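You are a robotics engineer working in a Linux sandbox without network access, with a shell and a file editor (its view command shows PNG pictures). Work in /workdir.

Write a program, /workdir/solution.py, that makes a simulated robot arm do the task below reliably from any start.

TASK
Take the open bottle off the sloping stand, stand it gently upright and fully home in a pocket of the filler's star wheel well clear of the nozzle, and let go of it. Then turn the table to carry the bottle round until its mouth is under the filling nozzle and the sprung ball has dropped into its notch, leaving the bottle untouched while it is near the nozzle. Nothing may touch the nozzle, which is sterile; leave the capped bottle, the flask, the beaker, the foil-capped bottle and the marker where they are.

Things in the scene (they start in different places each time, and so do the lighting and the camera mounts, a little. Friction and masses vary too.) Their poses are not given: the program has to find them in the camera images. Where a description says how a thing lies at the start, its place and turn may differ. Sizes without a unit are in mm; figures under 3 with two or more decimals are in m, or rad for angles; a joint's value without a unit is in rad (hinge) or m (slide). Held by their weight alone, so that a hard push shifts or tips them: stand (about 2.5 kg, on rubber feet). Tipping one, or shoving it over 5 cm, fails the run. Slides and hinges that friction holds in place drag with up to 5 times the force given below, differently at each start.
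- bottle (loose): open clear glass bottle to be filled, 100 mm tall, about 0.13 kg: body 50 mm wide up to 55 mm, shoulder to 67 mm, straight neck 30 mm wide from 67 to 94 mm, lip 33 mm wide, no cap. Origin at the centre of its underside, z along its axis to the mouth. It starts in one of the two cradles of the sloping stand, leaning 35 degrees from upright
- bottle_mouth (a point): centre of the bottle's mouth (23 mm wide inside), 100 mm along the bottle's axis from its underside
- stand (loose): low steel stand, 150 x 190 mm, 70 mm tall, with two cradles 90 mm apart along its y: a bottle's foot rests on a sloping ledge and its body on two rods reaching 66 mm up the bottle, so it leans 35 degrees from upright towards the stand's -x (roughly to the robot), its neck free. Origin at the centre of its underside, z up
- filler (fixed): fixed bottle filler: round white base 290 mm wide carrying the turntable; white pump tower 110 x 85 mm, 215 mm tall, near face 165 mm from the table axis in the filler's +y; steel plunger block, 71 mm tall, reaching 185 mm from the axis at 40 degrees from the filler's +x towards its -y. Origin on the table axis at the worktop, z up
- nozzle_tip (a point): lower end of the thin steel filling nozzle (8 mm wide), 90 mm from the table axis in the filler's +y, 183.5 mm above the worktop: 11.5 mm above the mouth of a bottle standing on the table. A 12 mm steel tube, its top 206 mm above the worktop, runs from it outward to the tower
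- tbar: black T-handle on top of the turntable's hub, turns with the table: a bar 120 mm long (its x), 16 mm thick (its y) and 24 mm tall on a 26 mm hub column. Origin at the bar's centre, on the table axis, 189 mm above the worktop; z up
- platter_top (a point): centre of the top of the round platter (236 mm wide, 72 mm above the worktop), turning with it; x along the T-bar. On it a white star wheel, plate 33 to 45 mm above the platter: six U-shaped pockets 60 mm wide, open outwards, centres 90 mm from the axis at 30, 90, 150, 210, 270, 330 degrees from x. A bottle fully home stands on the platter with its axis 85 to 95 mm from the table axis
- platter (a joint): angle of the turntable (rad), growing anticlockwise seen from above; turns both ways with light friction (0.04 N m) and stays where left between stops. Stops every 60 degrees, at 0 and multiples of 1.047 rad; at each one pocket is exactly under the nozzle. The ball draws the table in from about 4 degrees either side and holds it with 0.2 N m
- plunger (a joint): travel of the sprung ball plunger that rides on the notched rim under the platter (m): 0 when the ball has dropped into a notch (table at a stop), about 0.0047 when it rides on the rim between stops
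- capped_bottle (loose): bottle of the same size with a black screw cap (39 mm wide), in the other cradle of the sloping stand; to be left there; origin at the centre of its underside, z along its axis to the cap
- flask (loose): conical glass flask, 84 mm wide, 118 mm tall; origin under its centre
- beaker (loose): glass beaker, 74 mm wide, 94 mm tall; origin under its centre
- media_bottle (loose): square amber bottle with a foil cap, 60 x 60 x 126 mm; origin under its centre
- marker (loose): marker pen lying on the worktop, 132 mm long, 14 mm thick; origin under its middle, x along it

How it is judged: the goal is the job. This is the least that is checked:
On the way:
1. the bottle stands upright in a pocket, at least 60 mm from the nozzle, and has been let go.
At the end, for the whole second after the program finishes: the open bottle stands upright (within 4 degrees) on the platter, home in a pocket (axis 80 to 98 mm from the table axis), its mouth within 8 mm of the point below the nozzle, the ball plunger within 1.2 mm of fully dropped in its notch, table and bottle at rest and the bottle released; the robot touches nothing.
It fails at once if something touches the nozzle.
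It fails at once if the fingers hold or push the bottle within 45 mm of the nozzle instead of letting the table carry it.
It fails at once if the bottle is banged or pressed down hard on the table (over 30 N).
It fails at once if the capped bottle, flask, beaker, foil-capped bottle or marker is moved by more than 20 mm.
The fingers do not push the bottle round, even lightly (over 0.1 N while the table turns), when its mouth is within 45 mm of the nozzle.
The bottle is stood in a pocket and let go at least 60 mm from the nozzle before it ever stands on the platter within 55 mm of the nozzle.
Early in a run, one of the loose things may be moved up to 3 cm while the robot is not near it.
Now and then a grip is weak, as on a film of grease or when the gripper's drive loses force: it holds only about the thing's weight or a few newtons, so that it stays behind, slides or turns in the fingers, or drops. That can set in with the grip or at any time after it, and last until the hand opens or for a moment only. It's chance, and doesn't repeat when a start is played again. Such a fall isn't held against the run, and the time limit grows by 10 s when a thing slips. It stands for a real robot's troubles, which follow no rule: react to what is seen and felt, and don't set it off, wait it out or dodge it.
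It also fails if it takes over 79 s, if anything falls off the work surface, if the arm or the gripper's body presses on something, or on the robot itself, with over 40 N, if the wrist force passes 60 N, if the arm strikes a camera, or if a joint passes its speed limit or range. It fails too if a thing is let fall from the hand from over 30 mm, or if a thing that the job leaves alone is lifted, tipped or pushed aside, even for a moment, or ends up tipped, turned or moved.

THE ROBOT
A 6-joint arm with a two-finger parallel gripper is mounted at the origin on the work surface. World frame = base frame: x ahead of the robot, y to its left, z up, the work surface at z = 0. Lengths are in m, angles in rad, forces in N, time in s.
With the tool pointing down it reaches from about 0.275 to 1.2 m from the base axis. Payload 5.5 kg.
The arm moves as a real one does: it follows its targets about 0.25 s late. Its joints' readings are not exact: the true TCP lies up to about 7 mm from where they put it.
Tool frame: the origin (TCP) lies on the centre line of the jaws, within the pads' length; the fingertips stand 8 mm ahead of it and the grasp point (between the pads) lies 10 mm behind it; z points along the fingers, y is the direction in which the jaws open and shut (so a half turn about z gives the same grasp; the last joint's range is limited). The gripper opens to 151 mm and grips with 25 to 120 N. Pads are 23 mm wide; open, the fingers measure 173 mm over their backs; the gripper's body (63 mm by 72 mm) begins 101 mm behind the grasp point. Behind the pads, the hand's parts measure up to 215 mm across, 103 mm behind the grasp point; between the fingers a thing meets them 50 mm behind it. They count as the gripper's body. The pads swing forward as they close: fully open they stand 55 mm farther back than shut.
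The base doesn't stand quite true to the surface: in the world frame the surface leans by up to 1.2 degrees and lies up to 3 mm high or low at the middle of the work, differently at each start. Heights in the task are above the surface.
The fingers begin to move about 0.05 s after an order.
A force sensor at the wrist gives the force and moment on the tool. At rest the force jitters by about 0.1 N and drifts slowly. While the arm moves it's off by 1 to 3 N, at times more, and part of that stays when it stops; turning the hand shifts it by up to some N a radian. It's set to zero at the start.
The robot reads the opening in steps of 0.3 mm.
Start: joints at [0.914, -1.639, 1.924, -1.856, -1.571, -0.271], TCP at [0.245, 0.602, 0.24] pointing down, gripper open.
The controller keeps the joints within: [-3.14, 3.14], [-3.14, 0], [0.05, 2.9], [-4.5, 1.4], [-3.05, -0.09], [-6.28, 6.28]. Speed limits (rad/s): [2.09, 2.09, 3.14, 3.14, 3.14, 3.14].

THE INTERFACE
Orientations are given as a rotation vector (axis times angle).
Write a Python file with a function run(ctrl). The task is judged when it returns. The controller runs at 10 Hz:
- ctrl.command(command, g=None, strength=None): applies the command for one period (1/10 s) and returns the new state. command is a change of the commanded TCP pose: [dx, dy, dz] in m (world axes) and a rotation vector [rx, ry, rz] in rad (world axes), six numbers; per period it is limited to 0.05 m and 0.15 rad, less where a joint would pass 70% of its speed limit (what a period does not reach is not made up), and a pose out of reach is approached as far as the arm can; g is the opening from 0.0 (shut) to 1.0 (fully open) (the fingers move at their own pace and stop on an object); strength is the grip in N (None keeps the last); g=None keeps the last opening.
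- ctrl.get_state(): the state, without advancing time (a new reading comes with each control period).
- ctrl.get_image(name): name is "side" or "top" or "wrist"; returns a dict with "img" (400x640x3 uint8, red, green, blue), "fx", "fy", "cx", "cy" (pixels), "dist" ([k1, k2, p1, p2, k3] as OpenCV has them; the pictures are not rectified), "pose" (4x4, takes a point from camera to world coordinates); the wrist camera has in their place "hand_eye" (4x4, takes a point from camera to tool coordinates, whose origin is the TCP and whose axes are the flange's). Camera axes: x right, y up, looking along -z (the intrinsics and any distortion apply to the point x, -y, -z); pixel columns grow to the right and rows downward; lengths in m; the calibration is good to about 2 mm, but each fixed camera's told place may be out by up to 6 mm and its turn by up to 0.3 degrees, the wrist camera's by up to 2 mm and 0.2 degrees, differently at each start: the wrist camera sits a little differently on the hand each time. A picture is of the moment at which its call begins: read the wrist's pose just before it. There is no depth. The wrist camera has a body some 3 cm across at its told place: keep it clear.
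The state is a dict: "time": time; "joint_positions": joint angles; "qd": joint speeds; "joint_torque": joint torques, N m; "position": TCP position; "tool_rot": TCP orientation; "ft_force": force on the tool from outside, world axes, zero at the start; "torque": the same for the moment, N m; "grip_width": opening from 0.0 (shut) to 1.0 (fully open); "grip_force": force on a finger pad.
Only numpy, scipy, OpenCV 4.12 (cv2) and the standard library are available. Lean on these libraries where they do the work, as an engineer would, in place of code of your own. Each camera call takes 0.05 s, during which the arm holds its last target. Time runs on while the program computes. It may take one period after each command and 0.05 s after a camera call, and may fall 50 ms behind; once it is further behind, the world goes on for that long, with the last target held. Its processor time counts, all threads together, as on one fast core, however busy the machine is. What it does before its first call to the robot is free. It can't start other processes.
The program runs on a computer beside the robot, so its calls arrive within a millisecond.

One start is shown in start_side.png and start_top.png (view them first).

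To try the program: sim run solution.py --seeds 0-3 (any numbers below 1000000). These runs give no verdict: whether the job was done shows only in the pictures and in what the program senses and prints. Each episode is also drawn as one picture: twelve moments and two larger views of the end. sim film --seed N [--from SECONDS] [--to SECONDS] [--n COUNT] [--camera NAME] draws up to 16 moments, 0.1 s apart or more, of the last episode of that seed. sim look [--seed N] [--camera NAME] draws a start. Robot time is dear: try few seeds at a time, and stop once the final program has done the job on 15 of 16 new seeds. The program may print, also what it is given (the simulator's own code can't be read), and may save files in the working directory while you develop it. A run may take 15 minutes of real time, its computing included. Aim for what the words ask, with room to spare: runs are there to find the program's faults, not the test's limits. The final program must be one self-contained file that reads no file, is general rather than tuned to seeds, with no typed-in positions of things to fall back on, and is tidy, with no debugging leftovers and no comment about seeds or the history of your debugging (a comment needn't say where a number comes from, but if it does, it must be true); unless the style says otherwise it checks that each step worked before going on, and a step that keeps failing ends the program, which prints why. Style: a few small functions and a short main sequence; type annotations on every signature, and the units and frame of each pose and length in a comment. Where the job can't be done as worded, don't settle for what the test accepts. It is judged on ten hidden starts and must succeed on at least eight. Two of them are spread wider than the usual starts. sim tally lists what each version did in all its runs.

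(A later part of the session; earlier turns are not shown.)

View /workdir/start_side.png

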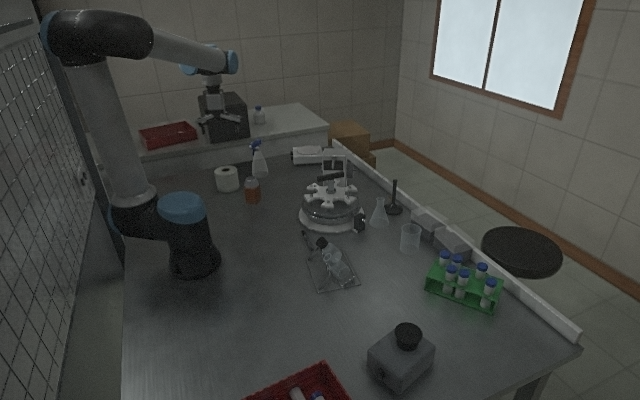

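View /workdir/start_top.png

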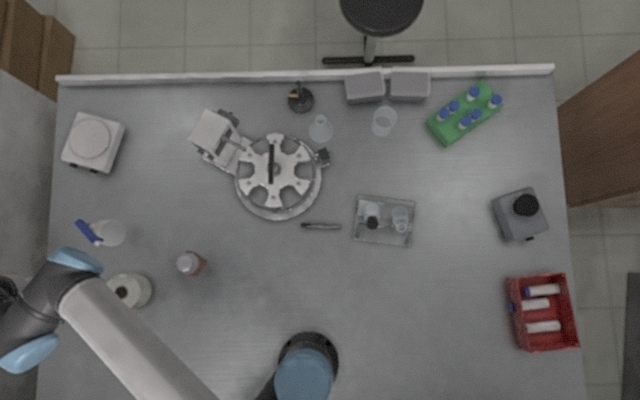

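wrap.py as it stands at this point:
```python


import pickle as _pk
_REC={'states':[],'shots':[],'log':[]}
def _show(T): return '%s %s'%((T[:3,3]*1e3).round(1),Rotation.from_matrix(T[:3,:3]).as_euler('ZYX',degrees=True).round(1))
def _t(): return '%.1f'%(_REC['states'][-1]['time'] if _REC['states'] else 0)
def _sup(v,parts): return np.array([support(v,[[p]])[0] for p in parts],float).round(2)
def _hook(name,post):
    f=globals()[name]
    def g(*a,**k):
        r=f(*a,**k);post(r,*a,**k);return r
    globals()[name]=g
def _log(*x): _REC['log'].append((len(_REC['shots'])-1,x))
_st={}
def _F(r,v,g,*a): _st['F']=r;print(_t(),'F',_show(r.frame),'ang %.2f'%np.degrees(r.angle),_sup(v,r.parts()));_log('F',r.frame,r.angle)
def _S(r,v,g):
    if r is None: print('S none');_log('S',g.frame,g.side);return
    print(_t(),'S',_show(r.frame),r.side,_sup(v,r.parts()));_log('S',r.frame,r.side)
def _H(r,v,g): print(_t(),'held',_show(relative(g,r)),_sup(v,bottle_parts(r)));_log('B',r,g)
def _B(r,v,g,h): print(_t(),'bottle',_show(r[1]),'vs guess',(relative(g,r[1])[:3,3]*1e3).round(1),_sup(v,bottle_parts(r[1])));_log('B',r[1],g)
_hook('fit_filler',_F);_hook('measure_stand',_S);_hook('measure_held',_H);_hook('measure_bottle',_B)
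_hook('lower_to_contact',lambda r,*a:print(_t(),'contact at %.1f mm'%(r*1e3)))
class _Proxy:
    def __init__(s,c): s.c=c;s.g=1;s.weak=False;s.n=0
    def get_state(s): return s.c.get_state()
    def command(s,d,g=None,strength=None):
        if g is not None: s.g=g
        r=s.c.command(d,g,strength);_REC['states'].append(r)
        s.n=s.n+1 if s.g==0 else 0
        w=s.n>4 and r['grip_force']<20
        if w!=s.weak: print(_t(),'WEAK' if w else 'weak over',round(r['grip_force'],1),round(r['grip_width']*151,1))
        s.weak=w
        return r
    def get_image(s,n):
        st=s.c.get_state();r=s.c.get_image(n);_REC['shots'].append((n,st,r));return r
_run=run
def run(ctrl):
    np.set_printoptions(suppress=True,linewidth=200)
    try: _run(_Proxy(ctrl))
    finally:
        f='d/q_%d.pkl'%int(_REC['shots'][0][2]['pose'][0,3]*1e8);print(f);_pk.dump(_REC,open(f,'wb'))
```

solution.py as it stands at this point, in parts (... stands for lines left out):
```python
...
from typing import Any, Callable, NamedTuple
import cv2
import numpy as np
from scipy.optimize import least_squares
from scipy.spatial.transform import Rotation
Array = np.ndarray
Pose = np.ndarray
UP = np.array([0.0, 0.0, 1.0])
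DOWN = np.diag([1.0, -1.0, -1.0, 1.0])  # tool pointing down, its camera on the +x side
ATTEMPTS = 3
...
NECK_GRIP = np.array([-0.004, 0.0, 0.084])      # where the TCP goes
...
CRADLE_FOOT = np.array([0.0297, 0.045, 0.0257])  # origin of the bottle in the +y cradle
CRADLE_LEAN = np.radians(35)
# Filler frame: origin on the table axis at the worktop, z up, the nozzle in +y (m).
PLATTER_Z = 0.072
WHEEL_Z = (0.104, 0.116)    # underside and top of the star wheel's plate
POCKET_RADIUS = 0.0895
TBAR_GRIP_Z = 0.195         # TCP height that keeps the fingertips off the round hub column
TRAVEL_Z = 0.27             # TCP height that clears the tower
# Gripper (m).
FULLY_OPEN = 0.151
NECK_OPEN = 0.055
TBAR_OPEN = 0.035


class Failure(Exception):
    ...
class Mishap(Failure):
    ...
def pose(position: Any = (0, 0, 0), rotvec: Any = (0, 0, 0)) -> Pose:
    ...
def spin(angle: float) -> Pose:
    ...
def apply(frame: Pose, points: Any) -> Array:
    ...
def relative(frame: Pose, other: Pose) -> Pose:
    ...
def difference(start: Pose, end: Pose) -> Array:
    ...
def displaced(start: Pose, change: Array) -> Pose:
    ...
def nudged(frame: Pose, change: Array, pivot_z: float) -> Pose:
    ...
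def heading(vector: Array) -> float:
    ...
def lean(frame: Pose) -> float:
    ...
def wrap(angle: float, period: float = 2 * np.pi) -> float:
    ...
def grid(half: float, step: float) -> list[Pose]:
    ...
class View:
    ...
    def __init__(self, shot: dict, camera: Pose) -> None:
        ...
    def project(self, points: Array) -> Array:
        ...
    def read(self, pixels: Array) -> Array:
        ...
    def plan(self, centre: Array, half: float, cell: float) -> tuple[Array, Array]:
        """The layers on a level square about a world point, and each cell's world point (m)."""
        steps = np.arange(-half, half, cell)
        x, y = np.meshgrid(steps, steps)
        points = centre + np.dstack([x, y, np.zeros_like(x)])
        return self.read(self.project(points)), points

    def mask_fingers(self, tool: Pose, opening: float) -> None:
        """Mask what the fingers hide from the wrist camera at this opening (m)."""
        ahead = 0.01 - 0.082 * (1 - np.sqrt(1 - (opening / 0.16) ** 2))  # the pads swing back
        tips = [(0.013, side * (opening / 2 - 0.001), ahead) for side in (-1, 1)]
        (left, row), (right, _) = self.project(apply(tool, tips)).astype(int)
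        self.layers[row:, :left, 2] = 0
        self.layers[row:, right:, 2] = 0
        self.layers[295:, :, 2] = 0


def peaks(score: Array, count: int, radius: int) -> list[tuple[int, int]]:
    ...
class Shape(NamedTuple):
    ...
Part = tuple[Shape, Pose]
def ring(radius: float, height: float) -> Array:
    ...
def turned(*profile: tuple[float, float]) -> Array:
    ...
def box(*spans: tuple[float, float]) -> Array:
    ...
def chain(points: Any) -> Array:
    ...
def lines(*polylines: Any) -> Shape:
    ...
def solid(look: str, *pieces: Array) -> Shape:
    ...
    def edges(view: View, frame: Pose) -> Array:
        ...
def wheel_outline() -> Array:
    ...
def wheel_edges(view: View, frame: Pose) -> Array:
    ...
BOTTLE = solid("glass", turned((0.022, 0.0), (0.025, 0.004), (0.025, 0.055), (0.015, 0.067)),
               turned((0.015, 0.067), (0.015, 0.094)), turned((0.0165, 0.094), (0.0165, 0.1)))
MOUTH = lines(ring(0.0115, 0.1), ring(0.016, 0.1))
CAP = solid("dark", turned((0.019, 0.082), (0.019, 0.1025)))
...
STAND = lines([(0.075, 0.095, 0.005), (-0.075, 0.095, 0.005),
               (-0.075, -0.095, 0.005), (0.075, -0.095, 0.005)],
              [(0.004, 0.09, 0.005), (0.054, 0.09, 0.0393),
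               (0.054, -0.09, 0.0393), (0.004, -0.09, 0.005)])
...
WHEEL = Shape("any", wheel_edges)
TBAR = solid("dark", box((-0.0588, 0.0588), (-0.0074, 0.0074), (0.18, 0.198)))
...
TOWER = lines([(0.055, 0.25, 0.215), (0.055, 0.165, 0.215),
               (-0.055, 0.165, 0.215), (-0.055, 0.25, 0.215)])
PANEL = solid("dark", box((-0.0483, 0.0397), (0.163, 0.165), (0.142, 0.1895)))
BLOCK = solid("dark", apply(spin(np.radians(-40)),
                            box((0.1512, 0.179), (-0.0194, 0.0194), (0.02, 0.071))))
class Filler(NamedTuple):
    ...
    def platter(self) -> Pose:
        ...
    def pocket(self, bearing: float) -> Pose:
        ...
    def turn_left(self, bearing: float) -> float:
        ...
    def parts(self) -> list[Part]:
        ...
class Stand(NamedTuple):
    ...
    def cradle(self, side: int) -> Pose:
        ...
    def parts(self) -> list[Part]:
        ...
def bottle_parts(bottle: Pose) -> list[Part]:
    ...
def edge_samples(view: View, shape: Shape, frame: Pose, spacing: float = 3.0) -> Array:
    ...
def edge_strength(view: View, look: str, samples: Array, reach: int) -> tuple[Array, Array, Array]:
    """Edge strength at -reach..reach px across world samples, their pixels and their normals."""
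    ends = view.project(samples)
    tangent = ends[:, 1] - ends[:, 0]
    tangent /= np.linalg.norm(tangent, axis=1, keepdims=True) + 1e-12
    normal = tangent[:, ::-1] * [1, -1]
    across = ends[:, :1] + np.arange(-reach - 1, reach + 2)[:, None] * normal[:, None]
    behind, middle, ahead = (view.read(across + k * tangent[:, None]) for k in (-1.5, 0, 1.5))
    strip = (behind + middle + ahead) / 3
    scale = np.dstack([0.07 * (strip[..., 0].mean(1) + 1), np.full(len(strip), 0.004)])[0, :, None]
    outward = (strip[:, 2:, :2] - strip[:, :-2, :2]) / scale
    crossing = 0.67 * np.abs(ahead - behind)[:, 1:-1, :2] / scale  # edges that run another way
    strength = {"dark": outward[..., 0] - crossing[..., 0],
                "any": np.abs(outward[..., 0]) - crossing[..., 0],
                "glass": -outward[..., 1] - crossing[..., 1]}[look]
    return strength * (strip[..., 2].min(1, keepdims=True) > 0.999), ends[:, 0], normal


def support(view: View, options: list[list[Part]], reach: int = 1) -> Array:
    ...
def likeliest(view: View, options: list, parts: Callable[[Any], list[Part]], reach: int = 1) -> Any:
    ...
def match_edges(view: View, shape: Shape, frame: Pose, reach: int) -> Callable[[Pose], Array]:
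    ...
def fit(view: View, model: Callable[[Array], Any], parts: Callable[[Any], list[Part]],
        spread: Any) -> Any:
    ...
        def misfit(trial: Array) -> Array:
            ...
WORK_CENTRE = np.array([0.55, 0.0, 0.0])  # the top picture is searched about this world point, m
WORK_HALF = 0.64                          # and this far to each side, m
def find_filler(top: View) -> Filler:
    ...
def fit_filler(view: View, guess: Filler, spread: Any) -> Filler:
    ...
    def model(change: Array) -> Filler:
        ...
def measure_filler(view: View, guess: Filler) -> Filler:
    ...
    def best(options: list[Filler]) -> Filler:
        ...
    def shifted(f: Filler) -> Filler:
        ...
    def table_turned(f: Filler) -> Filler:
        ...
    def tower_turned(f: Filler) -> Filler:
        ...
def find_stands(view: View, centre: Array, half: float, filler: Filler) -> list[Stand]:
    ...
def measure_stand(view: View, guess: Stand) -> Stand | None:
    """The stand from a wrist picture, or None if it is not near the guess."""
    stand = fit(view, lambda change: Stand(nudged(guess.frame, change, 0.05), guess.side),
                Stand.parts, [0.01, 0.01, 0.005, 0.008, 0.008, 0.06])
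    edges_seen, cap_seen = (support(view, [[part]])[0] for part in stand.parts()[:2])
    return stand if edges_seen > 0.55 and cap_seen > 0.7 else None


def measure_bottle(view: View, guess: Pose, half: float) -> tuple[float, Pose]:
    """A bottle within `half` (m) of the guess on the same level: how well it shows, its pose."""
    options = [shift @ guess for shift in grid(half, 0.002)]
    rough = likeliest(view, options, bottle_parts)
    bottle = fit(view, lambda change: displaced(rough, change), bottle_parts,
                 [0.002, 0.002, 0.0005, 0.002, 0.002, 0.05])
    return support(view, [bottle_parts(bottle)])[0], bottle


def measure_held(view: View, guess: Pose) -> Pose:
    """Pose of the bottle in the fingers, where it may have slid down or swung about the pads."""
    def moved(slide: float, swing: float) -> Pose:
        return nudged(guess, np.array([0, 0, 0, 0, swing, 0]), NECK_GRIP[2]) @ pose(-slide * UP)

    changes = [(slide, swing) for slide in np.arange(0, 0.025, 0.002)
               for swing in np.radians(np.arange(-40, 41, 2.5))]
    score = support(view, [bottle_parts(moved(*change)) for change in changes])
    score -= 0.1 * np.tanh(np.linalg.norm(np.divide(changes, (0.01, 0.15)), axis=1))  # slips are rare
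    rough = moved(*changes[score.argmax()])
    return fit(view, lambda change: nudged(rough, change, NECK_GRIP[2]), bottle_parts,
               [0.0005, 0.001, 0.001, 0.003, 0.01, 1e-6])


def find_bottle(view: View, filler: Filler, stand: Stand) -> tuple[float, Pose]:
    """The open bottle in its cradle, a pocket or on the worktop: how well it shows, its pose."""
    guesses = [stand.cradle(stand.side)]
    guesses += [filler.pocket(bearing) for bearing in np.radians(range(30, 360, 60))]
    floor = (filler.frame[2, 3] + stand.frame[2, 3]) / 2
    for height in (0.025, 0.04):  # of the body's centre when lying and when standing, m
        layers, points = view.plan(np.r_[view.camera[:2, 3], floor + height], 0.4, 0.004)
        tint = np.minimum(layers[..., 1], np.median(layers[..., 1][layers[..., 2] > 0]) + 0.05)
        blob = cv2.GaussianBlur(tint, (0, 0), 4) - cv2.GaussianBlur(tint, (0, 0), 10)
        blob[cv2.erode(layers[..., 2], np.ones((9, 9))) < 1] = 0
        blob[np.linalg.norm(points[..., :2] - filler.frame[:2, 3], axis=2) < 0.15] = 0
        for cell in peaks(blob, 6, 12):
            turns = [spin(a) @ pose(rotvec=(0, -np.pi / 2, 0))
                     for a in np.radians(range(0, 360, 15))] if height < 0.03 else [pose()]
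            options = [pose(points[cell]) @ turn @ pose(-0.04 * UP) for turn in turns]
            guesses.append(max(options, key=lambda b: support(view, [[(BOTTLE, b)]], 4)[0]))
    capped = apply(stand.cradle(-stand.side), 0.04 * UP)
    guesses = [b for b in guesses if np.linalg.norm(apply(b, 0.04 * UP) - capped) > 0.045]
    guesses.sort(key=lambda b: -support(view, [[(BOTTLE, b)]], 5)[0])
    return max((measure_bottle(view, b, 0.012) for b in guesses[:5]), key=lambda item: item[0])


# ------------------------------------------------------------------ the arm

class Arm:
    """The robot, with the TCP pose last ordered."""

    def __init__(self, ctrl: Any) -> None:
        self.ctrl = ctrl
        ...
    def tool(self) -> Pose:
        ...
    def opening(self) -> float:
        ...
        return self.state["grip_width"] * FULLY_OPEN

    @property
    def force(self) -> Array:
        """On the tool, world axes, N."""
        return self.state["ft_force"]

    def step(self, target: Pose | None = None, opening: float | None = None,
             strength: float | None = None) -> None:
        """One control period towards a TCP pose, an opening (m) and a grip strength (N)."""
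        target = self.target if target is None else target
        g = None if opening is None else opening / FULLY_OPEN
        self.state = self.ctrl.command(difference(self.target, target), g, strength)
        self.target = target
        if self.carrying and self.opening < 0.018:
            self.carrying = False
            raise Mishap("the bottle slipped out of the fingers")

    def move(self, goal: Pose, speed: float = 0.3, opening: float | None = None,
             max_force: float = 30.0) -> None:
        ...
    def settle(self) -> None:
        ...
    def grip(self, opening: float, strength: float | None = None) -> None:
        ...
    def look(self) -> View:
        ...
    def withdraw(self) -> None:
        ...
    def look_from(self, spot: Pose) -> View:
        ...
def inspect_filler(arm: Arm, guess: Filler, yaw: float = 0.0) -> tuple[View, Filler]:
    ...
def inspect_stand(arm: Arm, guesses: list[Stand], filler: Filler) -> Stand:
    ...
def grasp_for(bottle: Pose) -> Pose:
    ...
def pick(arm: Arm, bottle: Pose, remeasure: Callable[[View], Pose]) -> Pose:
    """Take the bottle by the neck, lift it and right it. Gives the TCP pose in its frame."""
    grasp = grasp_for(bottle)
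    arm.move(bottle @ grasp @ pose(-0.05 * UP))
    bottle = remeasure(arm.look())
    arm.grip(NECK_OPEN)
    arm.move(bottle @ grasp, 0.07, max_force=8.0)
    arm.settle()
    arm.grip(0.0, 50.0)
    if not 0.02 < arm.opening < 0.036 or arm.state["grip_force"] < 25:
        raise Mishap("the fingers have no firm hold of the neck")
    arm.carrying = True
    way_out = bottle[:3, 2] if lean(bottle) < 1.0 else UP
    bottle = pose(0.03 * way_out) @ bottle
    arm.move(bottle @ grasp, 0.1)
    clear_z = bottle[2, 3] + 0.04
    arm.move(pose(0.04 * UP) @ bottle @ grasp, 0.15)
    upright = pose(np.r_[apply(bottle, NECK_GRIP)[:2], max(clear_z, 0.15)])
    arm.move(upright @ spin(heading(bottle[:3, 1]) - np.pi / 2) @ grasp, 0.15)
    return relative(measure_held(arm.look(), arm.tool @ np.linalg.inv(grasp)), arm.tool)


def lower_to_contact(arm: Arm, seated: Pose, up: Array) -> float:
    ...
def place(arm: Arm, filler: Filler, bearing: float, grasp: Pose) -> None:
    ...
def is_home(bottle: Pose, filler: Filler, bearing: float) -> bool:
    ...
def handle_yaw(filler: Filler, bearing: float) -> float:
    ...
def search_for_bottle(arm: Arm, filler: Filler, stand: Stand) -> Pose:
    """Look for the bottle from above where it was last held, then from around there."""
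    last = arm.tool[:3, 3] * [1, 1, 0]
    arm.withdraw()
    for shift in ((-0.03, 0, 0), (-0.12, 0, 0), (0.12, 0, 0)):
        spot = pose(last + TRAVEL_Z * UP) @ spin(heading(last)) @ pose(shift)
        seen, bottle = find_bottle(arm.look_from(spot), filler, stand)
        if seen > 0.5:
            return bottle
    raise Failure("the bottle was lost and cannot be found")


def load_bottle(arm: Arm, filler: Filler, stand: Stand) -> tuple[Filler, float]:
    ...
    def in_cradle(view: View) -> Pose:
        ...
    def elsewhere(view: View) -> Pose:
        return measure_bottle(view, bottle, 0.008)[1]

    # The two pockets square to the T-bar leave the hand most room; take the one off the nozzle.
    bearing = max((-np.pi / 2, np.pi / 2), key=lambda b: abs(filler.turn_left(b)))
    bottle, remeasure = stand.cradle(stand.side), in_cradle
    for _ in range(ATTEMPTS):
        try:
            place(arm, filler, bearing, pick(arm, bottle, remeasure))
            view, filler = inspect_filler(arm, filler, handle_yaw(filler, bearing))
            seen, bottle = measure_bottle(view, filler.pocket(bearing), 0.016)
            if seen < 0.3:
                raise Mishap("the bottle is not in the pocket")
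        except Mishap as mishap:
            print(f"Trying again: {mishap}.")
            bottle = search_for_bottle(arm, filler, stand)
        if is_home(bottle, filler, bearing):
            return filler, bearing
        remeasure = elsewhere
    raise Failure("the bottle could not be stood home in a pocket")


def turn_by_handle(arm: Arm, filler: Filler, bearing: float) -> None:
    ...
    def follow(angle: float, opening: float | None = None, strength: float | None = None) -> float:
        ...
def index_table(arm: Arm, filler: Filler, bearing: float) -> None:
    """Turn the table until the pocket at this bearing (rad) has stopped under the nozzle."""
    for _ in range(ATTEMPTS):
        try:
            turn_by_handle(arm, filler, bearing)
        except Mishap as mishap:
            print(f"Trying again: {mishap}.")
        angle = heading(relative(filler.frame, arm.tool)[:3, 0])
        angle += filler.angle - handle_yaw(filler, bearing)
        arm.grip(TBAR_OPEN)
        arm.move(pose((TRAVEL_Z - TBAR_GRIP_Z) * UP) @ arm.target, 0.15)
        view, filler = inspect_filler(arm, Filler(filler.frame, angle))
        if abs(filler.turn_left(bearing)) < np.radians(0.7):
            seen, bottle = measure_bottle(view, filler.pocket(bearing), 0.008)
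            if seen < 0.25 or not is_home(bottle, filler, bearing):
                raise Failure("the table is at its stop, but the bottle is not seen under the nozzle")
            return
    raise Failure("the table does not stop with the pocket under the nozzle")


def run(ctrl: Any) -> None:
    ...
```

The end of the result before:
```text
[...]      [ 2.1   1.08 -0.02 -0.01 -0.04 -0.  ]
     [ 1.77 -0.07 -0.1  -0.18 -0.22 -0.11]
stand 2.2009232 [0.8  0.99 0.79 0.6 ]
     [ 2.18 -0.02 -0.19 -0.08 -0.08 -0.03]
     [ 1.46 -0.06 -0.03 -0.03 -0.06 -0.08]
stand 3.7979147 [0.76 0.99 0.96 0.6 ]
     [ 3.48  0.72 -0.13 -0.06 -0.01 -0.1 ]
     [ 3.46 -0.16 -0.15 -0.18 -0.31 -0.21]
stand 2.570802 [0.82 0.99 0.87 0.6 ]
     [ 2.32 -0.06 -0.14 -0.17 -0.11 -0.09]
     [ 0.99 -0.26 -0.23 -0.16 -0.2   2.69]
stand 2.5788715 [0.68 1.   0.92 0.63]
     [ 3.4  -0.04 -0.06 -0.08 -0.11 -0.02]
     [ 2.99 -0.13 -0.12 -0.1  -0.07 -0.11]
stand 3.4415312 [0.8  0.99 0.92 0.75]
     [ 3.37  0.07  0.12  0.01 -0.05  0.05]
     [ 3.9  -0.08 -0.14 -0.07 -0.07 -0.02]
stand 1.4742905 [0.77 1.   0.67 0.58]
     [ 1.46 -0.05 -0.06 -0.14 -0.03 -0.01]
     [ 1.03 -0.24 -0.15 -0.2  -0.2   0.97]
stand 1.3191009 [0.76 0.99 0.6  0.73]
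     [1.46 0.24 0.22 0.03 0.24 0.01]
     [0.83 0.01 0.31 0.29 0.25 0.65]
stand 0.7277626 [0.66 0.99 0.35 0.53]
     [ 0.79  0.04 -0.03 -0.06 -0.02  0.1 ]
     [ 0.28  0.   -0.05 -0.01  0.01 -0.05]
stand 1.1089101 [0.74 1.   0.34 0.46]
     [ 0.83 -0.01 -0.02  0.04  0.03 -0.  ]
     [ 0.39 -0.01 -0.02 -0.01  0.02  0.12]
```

```bash
cd /workdir; python3 - <<'E'
s=open('solution.py').read()
def cut(a,b,new):
    global s
    i=s.index(a);j=s.index(b,i);s=s[:i]+new+s[j:]
def rep(a,b):
    global s
    assert a in s,a
    s=s.replace(a,b)
rep('''    scale = np.dstack([0.07 * (strip[..., 0].mean(1) + 1), np.full(len(strip), 0.004)])[0, :, None]
''','''    scale = strip[..., :1].mean(1, keepdims=True) * [0.07, 0] + [0.07, 0.004]  # of a clear edge
''')
rep("edges_seen > 0.55 and cap_seen > 0.7","edges_seen > 0.4 and cap_seen > 0.7")
cut("def measure_bottle(","def measure_held",'''def measure_bottle(view: View, guess: Pose, half: float) -> Pose:
    """Pose of a bottle that lies like the guess, within `half` (m) of it in x and y."""
    rough = likeliest(view, [shift @ guess for shift in grid(half, 0.002)], bottle_parts)
    return fit(view, lambda change: displaced(rough, change), bottle_parts,
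               [0.002, 0.002, 0.001, 0.005, 0.005, 0.1])


def is_outlined(view: View, bottle: Pose) -> bool:
    """Whether the picture shows the edges of a bottle at this pose."""
    return support(view, [bottle_parts(bottle)])[0] > 0.33


def is_tinted(view: View, bottle: Pose) -> bool:
    """Whether the picture shows the faint green of glass within a bottle at this pose."""
    body = apply(bottle, turned((0.012, 0.03), (0.015, 0.045), (0.006, 0.04)))
    _, tint, visible = np.median(view.read(view.project(body)[None])[0], axis=0)
    return visible > 0 and 0.004 < tint - view.usual_tint() < 0.08


''')
rep("np.arange(0, 0.025, 0.002)","np.arange(-0.004, 0.025, 0.002)")
rep('''    def mask_fingers(''','''    def usual_tint(self) -> float:
        """The tint of most of the picture, which is the worktop's."""
        _, tint, visible = self.layers[::8, ::8].reshape(-1, 3).T
        return float(np.median(tint[visible > 0]))

    def mask_fingers(''')
cut("def find_bottle(","# ------------------------------------------------------------------ the arm",'''def worktop_guesses(view: View, filler: Filler) -> list[Pose]:
    """A lying and a standing bottle for each patch of glass seen on the worktop."""
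    below = apply(filler.frame, relative(filler.frame, view.camera)[:3, 3] * [1, 1, 0])
    lying = [spin(a) @ pose(rotvec=(0, -np.pi / 2, 0)) for a in np.radians(range(0, 360, 15))]
    guesses = []
    for height, turns in ((0.025, lying), (0.04, [pose()])):  # of a point 0.04 up the bottle, m
        layers, points = view.plan(below + height * UP, 0.4, 0.004)
        tint = layers[..., 1] - view.usual_tint()
        blob = cv2.GaussianBlur(tint, (0, 0), 4) - cv2.GaussianBlur(tint, (0, 0), 10)
        blob[cv2.dilate(np.uint8((np.abs(tint) > 0.08) | (layers[..., 2] < 1)), np.ones((13, 13))) > 0] = 0
        blob[np.linalg.norm(points[..., :2] - filler.frame[:2, 3], axis=2) < 0.15] = 0
        for cell in peaks(blob, 7, 12):
            outward = spin(heading(points[cell] - filler.frame[:3, 3]))
            options = [pose(points[cell]) @ outward @ turn @ pose(-0.04 * UP) for turn in turns]
            guesses.append(max(options, key=lambda b: support(view, [[(BOTTLE, b)]], 5)[0]))
    return guesses


def find_bottle(view: View, filler: Filler, stand: Stand) -> Pose | None:
    """The open bottle in its cradle, in a pocket or on the worktop; None if it is not seen."""
    guesses = [stand.cradle(stand.side), *worktop_guesses(view, filler),
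               *(filler.pocket(bearing) for bearing in np.radians(range(30, 360, 60)))]
    capped = view.project(apply(stand.cradle(-stand.side), 0.04 * UP))
    found = [measure_bottle(view, guess, 0.012) for guess in guesses if is_tinted(view, guess)
             and np.linalg.norm(view.project(apply(guess, 0.04 * UP)) - capped) > 25]  # px
    return max((bottle for bottle in found if is_outlined(view, bottle)), default=None,
               key=lambda bottle: support(view, [bottle_parts(bottle)])[0])


''')
rep('''        self.state = self.ctrl.command(difference''','''        if self.carrying and not self.firm:
            strength = 120.0  # answer a fading grip with all the gripper has
        self.state = self.ctrl.command(difference''')
rep("self.opening < 0.018:\n            self.carrying","self.opening < 0.015:\n            self.carrying")
rep('''    def step(self''','''    @property
    def firm(self) -> bool:
        """Whether the pads press on something."""
        return self.state["grip_force"] > 20.0

    def step(self''')
rep('or arm.state["grip_force"] < 25:','or not arm.firm:')
rep("grasp @ pose(-0.05 * UP))","grasp @ pose(-0.06 * UP))")
cut("    way_out = bottle","    return relative(measure_held(arm.look()",'''    way_out = bottle[:3, 2] if lean(bottle) < 1.0 else UP
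    arm.move(pose(0.025 * way_out) @ bottle @ grasp, 0.06)
    if not arm.firm:
        arm.move(bottle @ grasp, 0.03, max_force=8.0)
        raise Mishap("the grip faded, so the bottle was put back")
    arm.move(pose(0.045 * UP) @ arm.target, 0.15)
    upright = pose(np.r_[arm.target[:2, 3], CARRY_Z]) @ spin(heading(bottle[:3, 1]) - np.pi / 2)
    arm.move(upright @ grasp, 0.15)
''')
rep("TRAVEL_Z = 0.27 ","CARRY_Z = 0.15              # height of the bottle's foot that clears the wheel and the glassware\nTRAVEL_Z = 0.27 ")
cut("        seen, bottle = find_bottle(","    raise Failure(\"the bottle was lost",'''        bottle = find_bottle(arm.look_from(spot), filler, stand)
        if bottle is not None:
            return bottle
''')
rep("measure_bottle(view, bottle, 0.008)[1]","measure_bottle(view, bottle, 0.008)")
cut("        try:\n            place(arm","        remeasure = elsewhere",'''        try:
            place(arm, filler, bearing, pick(arm, bottle, remeasure))
            bottle = filler.pocket(bearing)
        except Mishap as mishap:
            print(f"Mishap: {mishap}.")
            bottle = search_for_bottle(arm, filler, stand)
        if is_home(bottle, filler, bearing):
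            view, filler = inspect_filler(arm, filler, handle_yaw(filler, bearing))
            bottle = measure_bottle(view, filler.pocket(bearing), 0.016)
            if not is_outlined(view, bottle) and not is_tinted(view, bottle):
                bottle = search_for_bottle(arm, filler, stand)
            if is_home(bottle, filler, bearing):
                return filler, bearing
''')
cut("            seen, bottle = measure_bottle(view, filler.pocket(bearing), 0.008)","            return\n",'''            if not is_home(measure_bottle(view, filler.pocket(bearing), 0.008), filler, bearing):
                raise Failure("the table is at its stop, but the bottle seems to have shifted")
''')
rep('print(f"Trying again: {mishap}.")','print(f"Mishap: {mishap}.")')
open('solution.py','w').write(s)
s=open('wrap.py').read()
cut("def _B(","_hook('fit_f",'''def _B(r,v,g,h): print(_t(),'bottle',_show(r),'vs guess',(relative(g,r)[:3,3]*1e3).round(1),_sup(v,bottle_parts(r)));_log('B',r,g)
''')
rep("        if g is not None: s.g=g\n","""        if g is not None: s.g=g
        if DROP and s.n==DROP[0] and s.k==0: s.k=1;print(_t(),'INJECT')
        if 0<s.k<=DROP[1]: g=.225;s.k+=1
        elif s.k==DROP[1]+1 and s.k>1: g=s.g;s.k+=1
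""")
rep("s.n=0\n","s.n=0;s.k=0\n")
open('wrap.py','w').write(s)
E
cat > go.sh <<'E'
#!/bin/bash
# go.sh seeds [drop_period hold]
(cat solution.py; echo "DROP=(${2:--1},${3:-4})"; cat wrap.py) > try.py
sim run try.py --seeds $1 | grep -v -E "^[0-9]+ run|printed"
E
chmod +x go.sh; ./go.sh 8 40; ./go.sh 10 22; ./go.sh 12 66
```

```text
seed 8: stopped at 20.06 s: the force at the wrist passed 60 N (20.06 s, 1.27 s of it while the program computed)
  peaks (forces smoothed over 0.04 s; joint_speed as a share of its limit): {'wrist_N': 71.57, 'joint_speed': 0.52}
    3.3 F [588.9 168.    4.6] [-4.9 -0.1 -0.2] ang 43.89 [0.82 0.99 0.81 0.68]
    5.6 S [ 485.1 -272.8    5.5] [-19.9  -0.7  -0.6] -1 [0.78 1.   0.66]
    7.0 S [ 484.7 -272.8    5.3] [-19.8  -0.4  -0.5] -1 [0.63 0.98 0.79]
    12.0 held [-1.8  0.4 -1.5] [0.  1.  0.3] [0.42 0.45]
    13.4 INJECT
    13.5 WEAK 0.0 33.0
    Mishap: the bottle slipped out of the fingers.
    14.1 weak over 0.0 10.1
    16.7 bottle [ 447.2 -171.7   30.1] [ -0.2 -90.    5.7] vs guess [ 0.   2.4 -3.7] [0.11 0.  ]
    16.7 bottle [678.8 334.9  30.4] [ -1.1 -89.9   1.1] vs guess [ 0.3 -1.4 -3.3] [0.06 0.58]
    16.7 bottle [ 361.3 -124.6   29.7] [-12.2 -90.  179.6] vs guess [-0.3 10.5 -5.1] [ 0.03 -0.01]
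    16.7 bottle [562.6 355.1  29.1] [-164.5  -90.   -27.4] vs guess [-1.   0.1 14.2] [0.08 0.83]
    16.7 bottle [ 411.3 -137.2   29.9] [ -35.7  -90.  -140.8] vs guess [-0.2 -3.  -4.2] [0.32 0.08]
    16.7 bottle [ 555.  -106.9   30.1] [111.6 -90.  -93.3] vs guess [-0.   0.9 -5.2] [0.26 0.04]
    16.7 bottle [529.1 481.1  30. ] [ -99.4  -90.  -158.7] vs guess [ -0.   -4.2 -12.7] [0.11 0.02]
    16.7 bottle [ 420.  -164.7    5. ] [-116.6    0.     0. ] vs guess [-4.4  2.7 -0.1] [0.04 0.01]
    16.7 bottle [644.8 342.3   5.5] [76.6 -0.  -0.3] vs guess [16.6 -9.3  0.4] [0.35 0.06]
    16.7 bottle [ 423.3 -133.     5.3] [-121.5   -0.     0. ] vs guess [ 5.5 17.1  0.2] [ 0.12 -0.  ]
    16.7 bottle [599.  351.4   5.5] [92.   0.1  0. ] vs guess [ 14.3 -15.9   0.5] [0.27 0.44]
    16.7 bottle [ 443.9 -139.8    5.1] [-113.6    0.     0. ] vs guess [  5.1 -10.5   0. ] [0.1 0. ]
    16.7 bottle [ 523.7 -102.5    5. ] [-104.4   -0.1    0. ] vs guess [-15.6   8.3  -0. ] [0.26 0.18]
    16.7 bottle [626.5 240.7  76.3] [72.2  0.2 -0.3] vs guess [-8.4 -9.3 -0.1] [-0.05  0.36]
    d/q_27977693.pkl
seed 8 drawn, picture: /workdir/pics/film_55_8.png
seed 10: ran (51.88 s, 1.93 s of it while the program computed)
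  peaks (forces smoothed over 0.04 s; joint_speed as a share of its limit): {'wrist_N': 16.3, 'joint_speed': 0.63}
    3.5 F [545.7 213.3   7.1] [-35.9   0.3   0.3] ang 30.65 [0.92 1.   0.83 0.43]
    5.7 S [ 649.8 -193.8    3.8] [11.8 -0.2  0. ] 1 [0.73 1.   0.83]
    7.0 S [ 649.6 -193.4    2.2] [11.8 -0.   0.3] 1 [0.63 1.   0.88]
    11.5 INJECT
    11.6 WEAK 0.0 33.0
    12.0 held [-0.4  0.1 -0.4] [0.  0.3 0. ] [-0.01  0.05]
    Mishap: the bottle slipped out of the fingers.
    12.3 weak over 0.0 6.4
    14.7 bottle [417.9  57.2  29.3] [174.3 -90.   -1. ] vs guess [ 0.1 -0.7  7.6] [-0.01  0.1 ]
    14.7 bottle [402.4 -20.7  29.2] [ -30.4  -90.  -163.2] vs guess [-0.   6.  14.1] [0.11 0.12]
    14.7 bottle [521.4  23.6  29.7] [-41.8 -90.    9.7] vs guess [ 0.5 10.8 13.4] [0.06 0.15]
    14.7 bottle [506.2 -23.1  29.3] [-35.5 -90.   50.9] vs guess [ 0.1 -9.4 16.3] [0.11 0.09]
    14.7 bottle [581.5  44.7  29.6] [-119.6  -90.    -8.6] vs guess [0.4 5.7 9.2] [ 0.35 -0.17]
    14.7 bottle [ 368.1 -166.7   29.4] [ 55.9 -89.9 178.5] vs guess [ 0.2 -9.1  4.4] [0.28 0.93]
    14.7 bottle [454.3  38.7   4.4] [-118.   -0.    0.] vs guess [0.5 1.8 0.2] [0.06 0.1 ]
    14.7 bottle [444.3 -31.6   4.2] [-114.9    0.    -0. ] vs guess [ 3.9  9.8 -0. ] [0.12 0.  ]
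    14.7 bottle [482.2  28.    4.7] [-104.3   -0.     0. ] vs guess [ -4.2 -16.3   0.5] [0.16 0.04]
    14.7 bottle [478.9 -25.6   4.1] [-104.2    0.    -0. ] vs guess [-0.8 -6.5 -0.1] [0.07 0.  ]
    14.7 bottle [599.7  59.2   3.8] [-70.4   0.1   0.2] vs guess [13.  -1.8 -0.4] [0.06 0.39]
    14.7 bottle [ 402.  -153.3    4.7] [-110.6    0.1    0.1] vs guess [ 6.  -0.9  0.5] [0.09 0.08]
    18.2 bottle [ 374.  -166.8   29.4] [  14.6  -90.  -139.6] vs guess [0.  4.9 3.3] [0.31 0.45]
    Mishap: the fingers have no firm hold of the neck.
    25.3 bottle [337.8  73.1  30.4] [-29.1 -90.   -1.8] vs guess [ 0.4 -0.5 17.1] [0.28 0.36]
    25.3 bottle [317.3   4.6  30. ] [-99.4 -90.    5.5] vs guess [-0.1 -5.5  6.6] [0.25 0.  ]
    25.3 bottle [397.9 344.7  30. ] [ -81.7  -90.  -173.5] vs guess [ -0.1  10.5 -10.6] [0.02 0.29]
    25.3 bottle [282.2 -37.8  30.2] [ 93.1 -90.  161.8] vs guess [ 0.1 -4.   1.6] [0.21 0.01]
    25.3 bottle [252.7 139.   30. ] [-40.3 -90.  177.1] vs guess [ -0.1 -19.    2.8] [0.13 0.  ]
    25.3 bottle [418.7 -93.6  30.1] [-93.  -90.  160.6] vs guess [0.1 1.2 4.6] [0.63 0.31]
    25.3 bottle [395.3  70.6  30. ] [  8.3 -90.    6.3] vs guess [-0.1  0.5 10.6] [0.02 0.14]
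    25.3 bottle [310.3  74.7   5.2] [-149.9    0.1    0. ] vs guess [13.7 -0.6  0.2] [0.19 0.08]
    25.3 bottle [338.7  35.    5. ] [-140.4   -0.    -0. ] vs guess [-7.5  4.  -0. ] [0.16 0.06]
    25.3 bottle [405.4 309.3   5.3] [145.7   0.   -0. ] vs guess [17.5 -2.9  0.2] [0.07 0.  ]
    25.3 bottle [316.2  -8.3   4.8] [-138.1   -0.1    0. ] vs guess [-9.2 10.4 -0.2] [0.14 0.11]
    25.3 bottle [ 407.8 -129.4    5.1] [-111.8    0.1   -0.1] vs guess [1.8 2.2 0.1] [0.33 0.16]
    25.3 bottle [362.4  73.4   5. ] [-138.8   -0.1   -0. ] vs guess [ -1.9 -14.4  -0. ] [0.06 0.02]
    25.3 bottle [281.1 111.1   5.4] [-158.3   -0.1    0.1] vs guess [-13.4 -13.7   0.3] [0.12 0.  ]
    28.4 bottle [417.9 -96.8  29.9] [ 58.5 -89.9   9.4] vs guess [-0.2 -0.5  3.2] [0.85 0.67]
    34.4 held [0.2 0.  0.2] [ 0.  -0.4 -0.2] [0.66 0.71]
    38.1 F [546.8 212.4   6.5] [-35.9   0.5   0.2] ang 30.43 [0.79 0.47 0.03 0.  ]
    38.1 held [12.7  0.6  2.9] [-0.  -8.8  0.1] [0.1  0.68]
    41.3 contact at 45.8 mm
    The bottle's foot caught on the star wheel.
    42.2 F [546.4 212.9   6.7] [-35.9   0.7   0.2] ang 30.43 [0.81 0.47 0.48 0.  ]
    42.2 held [ 0.4 -0.1 -1.5] [-0.  -0.4  0. ] [0.14 0.55]
    45.8 contact at 43.3 mm
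    The bottle's foot caught on the star wheel.
    46.7 F [546.2 212.6   6.8] [-35.9   0.8   0.1] ang 30.51 [0.84 0.39 0.5  0.  ]
    46.7 held [ 1.8  0.2 -0.2] [ 0.  -0.6 -0. ] [0.16 0.53]
    50.6 contact at 41.8 mm
    The bottle's foot caught on the star wheel.
    Stopped: the bottle does not go into the pocket.
    d/q_28569343.pkl
seed 10 drawn, picture: /workdir/pics/film_56_10.png
seed 12: stopped at 27.10 s: the force at the wrist passed 60 N (27.1 s, 1.1 s of it while the program computed)
  peaks (forces smoothed over 0.04 s; joint_speed as a share of its limit): {'wrist_N': 60.57, 'joint_speed': 0.45}
    3.4 F [604.  202.7   7.4] [-34.4  -1.4   0.1] ang 24.45 [0.93 0.98 0.78 0.62]
    5.6 S [ 626.  -215.9   11. ] [ 4.3 -1.4 -1. ] 1 [0.79 1.   0.11]
    7.0 S [ 625.3 -216.1   10. ] [ 4.3 -1.5 -1. ] 1 [0.73 1.   0.12]
    12.0 held [-0.5 -0.5 -2.1] [0.  0.3 0. ] [0.13 0.36]
    14.8 F [602.7 200.3   7.7] [-34.6  -1.4   0.2] ang 24.65 [0.55 0.12 0.   0.43]
    14.8 held [0.  1.2 0.5] [ 0.  -0.1 -0. ] [0.15 0.29]
    16.1 INJECT
    16.2 WEAK 0.0 33.0
    Mishap: the bottle slipped out of the fingers.
    16.8 weak over 0.0 10.1
    20.7 bottle [ 664.  -178.    36.5] [  3.9 -36.4  -1.2] vs guess [  9.2 -10.5  -7.2] [0.07 0.36]
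    20.7 bottle [ 556.3 -122.1   34.2] [111.  -90.  -13.1] vs guess [-0.   1.3  5.9] [0.08 0.12]
    20.7 bottle [ 581.2 -144.3    8.7] [-96.7  -0.1  -0.1] vs guess [-0.9 14.6 -0.5] [0.02 0.24]
    22.2 bottle [313.6 491.4  32.4] [ 84.  -90.    6.8] vs guess [-0.1 -4.5 11.5] [0.02 0.18]
    22.2 bottle [ 520.1 -228.9   32.2] [ 64.6 -89.8 179.9] vs guess [-0.2 11.1 -7.5] [0.03 0.68]
    22.2 bottle [318.8 441.5   7.4] [138.6   0.   -0. ] vs guess [-8.7  9.8 -0.1] [0.03 0.01]
    22.2 bottle [ 533.2 -183.1    7.4] [-101.1   -0.    -0. ] vs guess [ 9.1  4.2 -0.1] [0.03 0.04]
    25.7 bottle [ 528.2 -230.9   32.3] [  66.1  -89.9 -179.3] vs guess [0.1 8.1 1.7] [0.05 0.63]
    d/q_25785697.pkl
seed 12 drawn, picture: /workdir/pics/film_57_12.png
```

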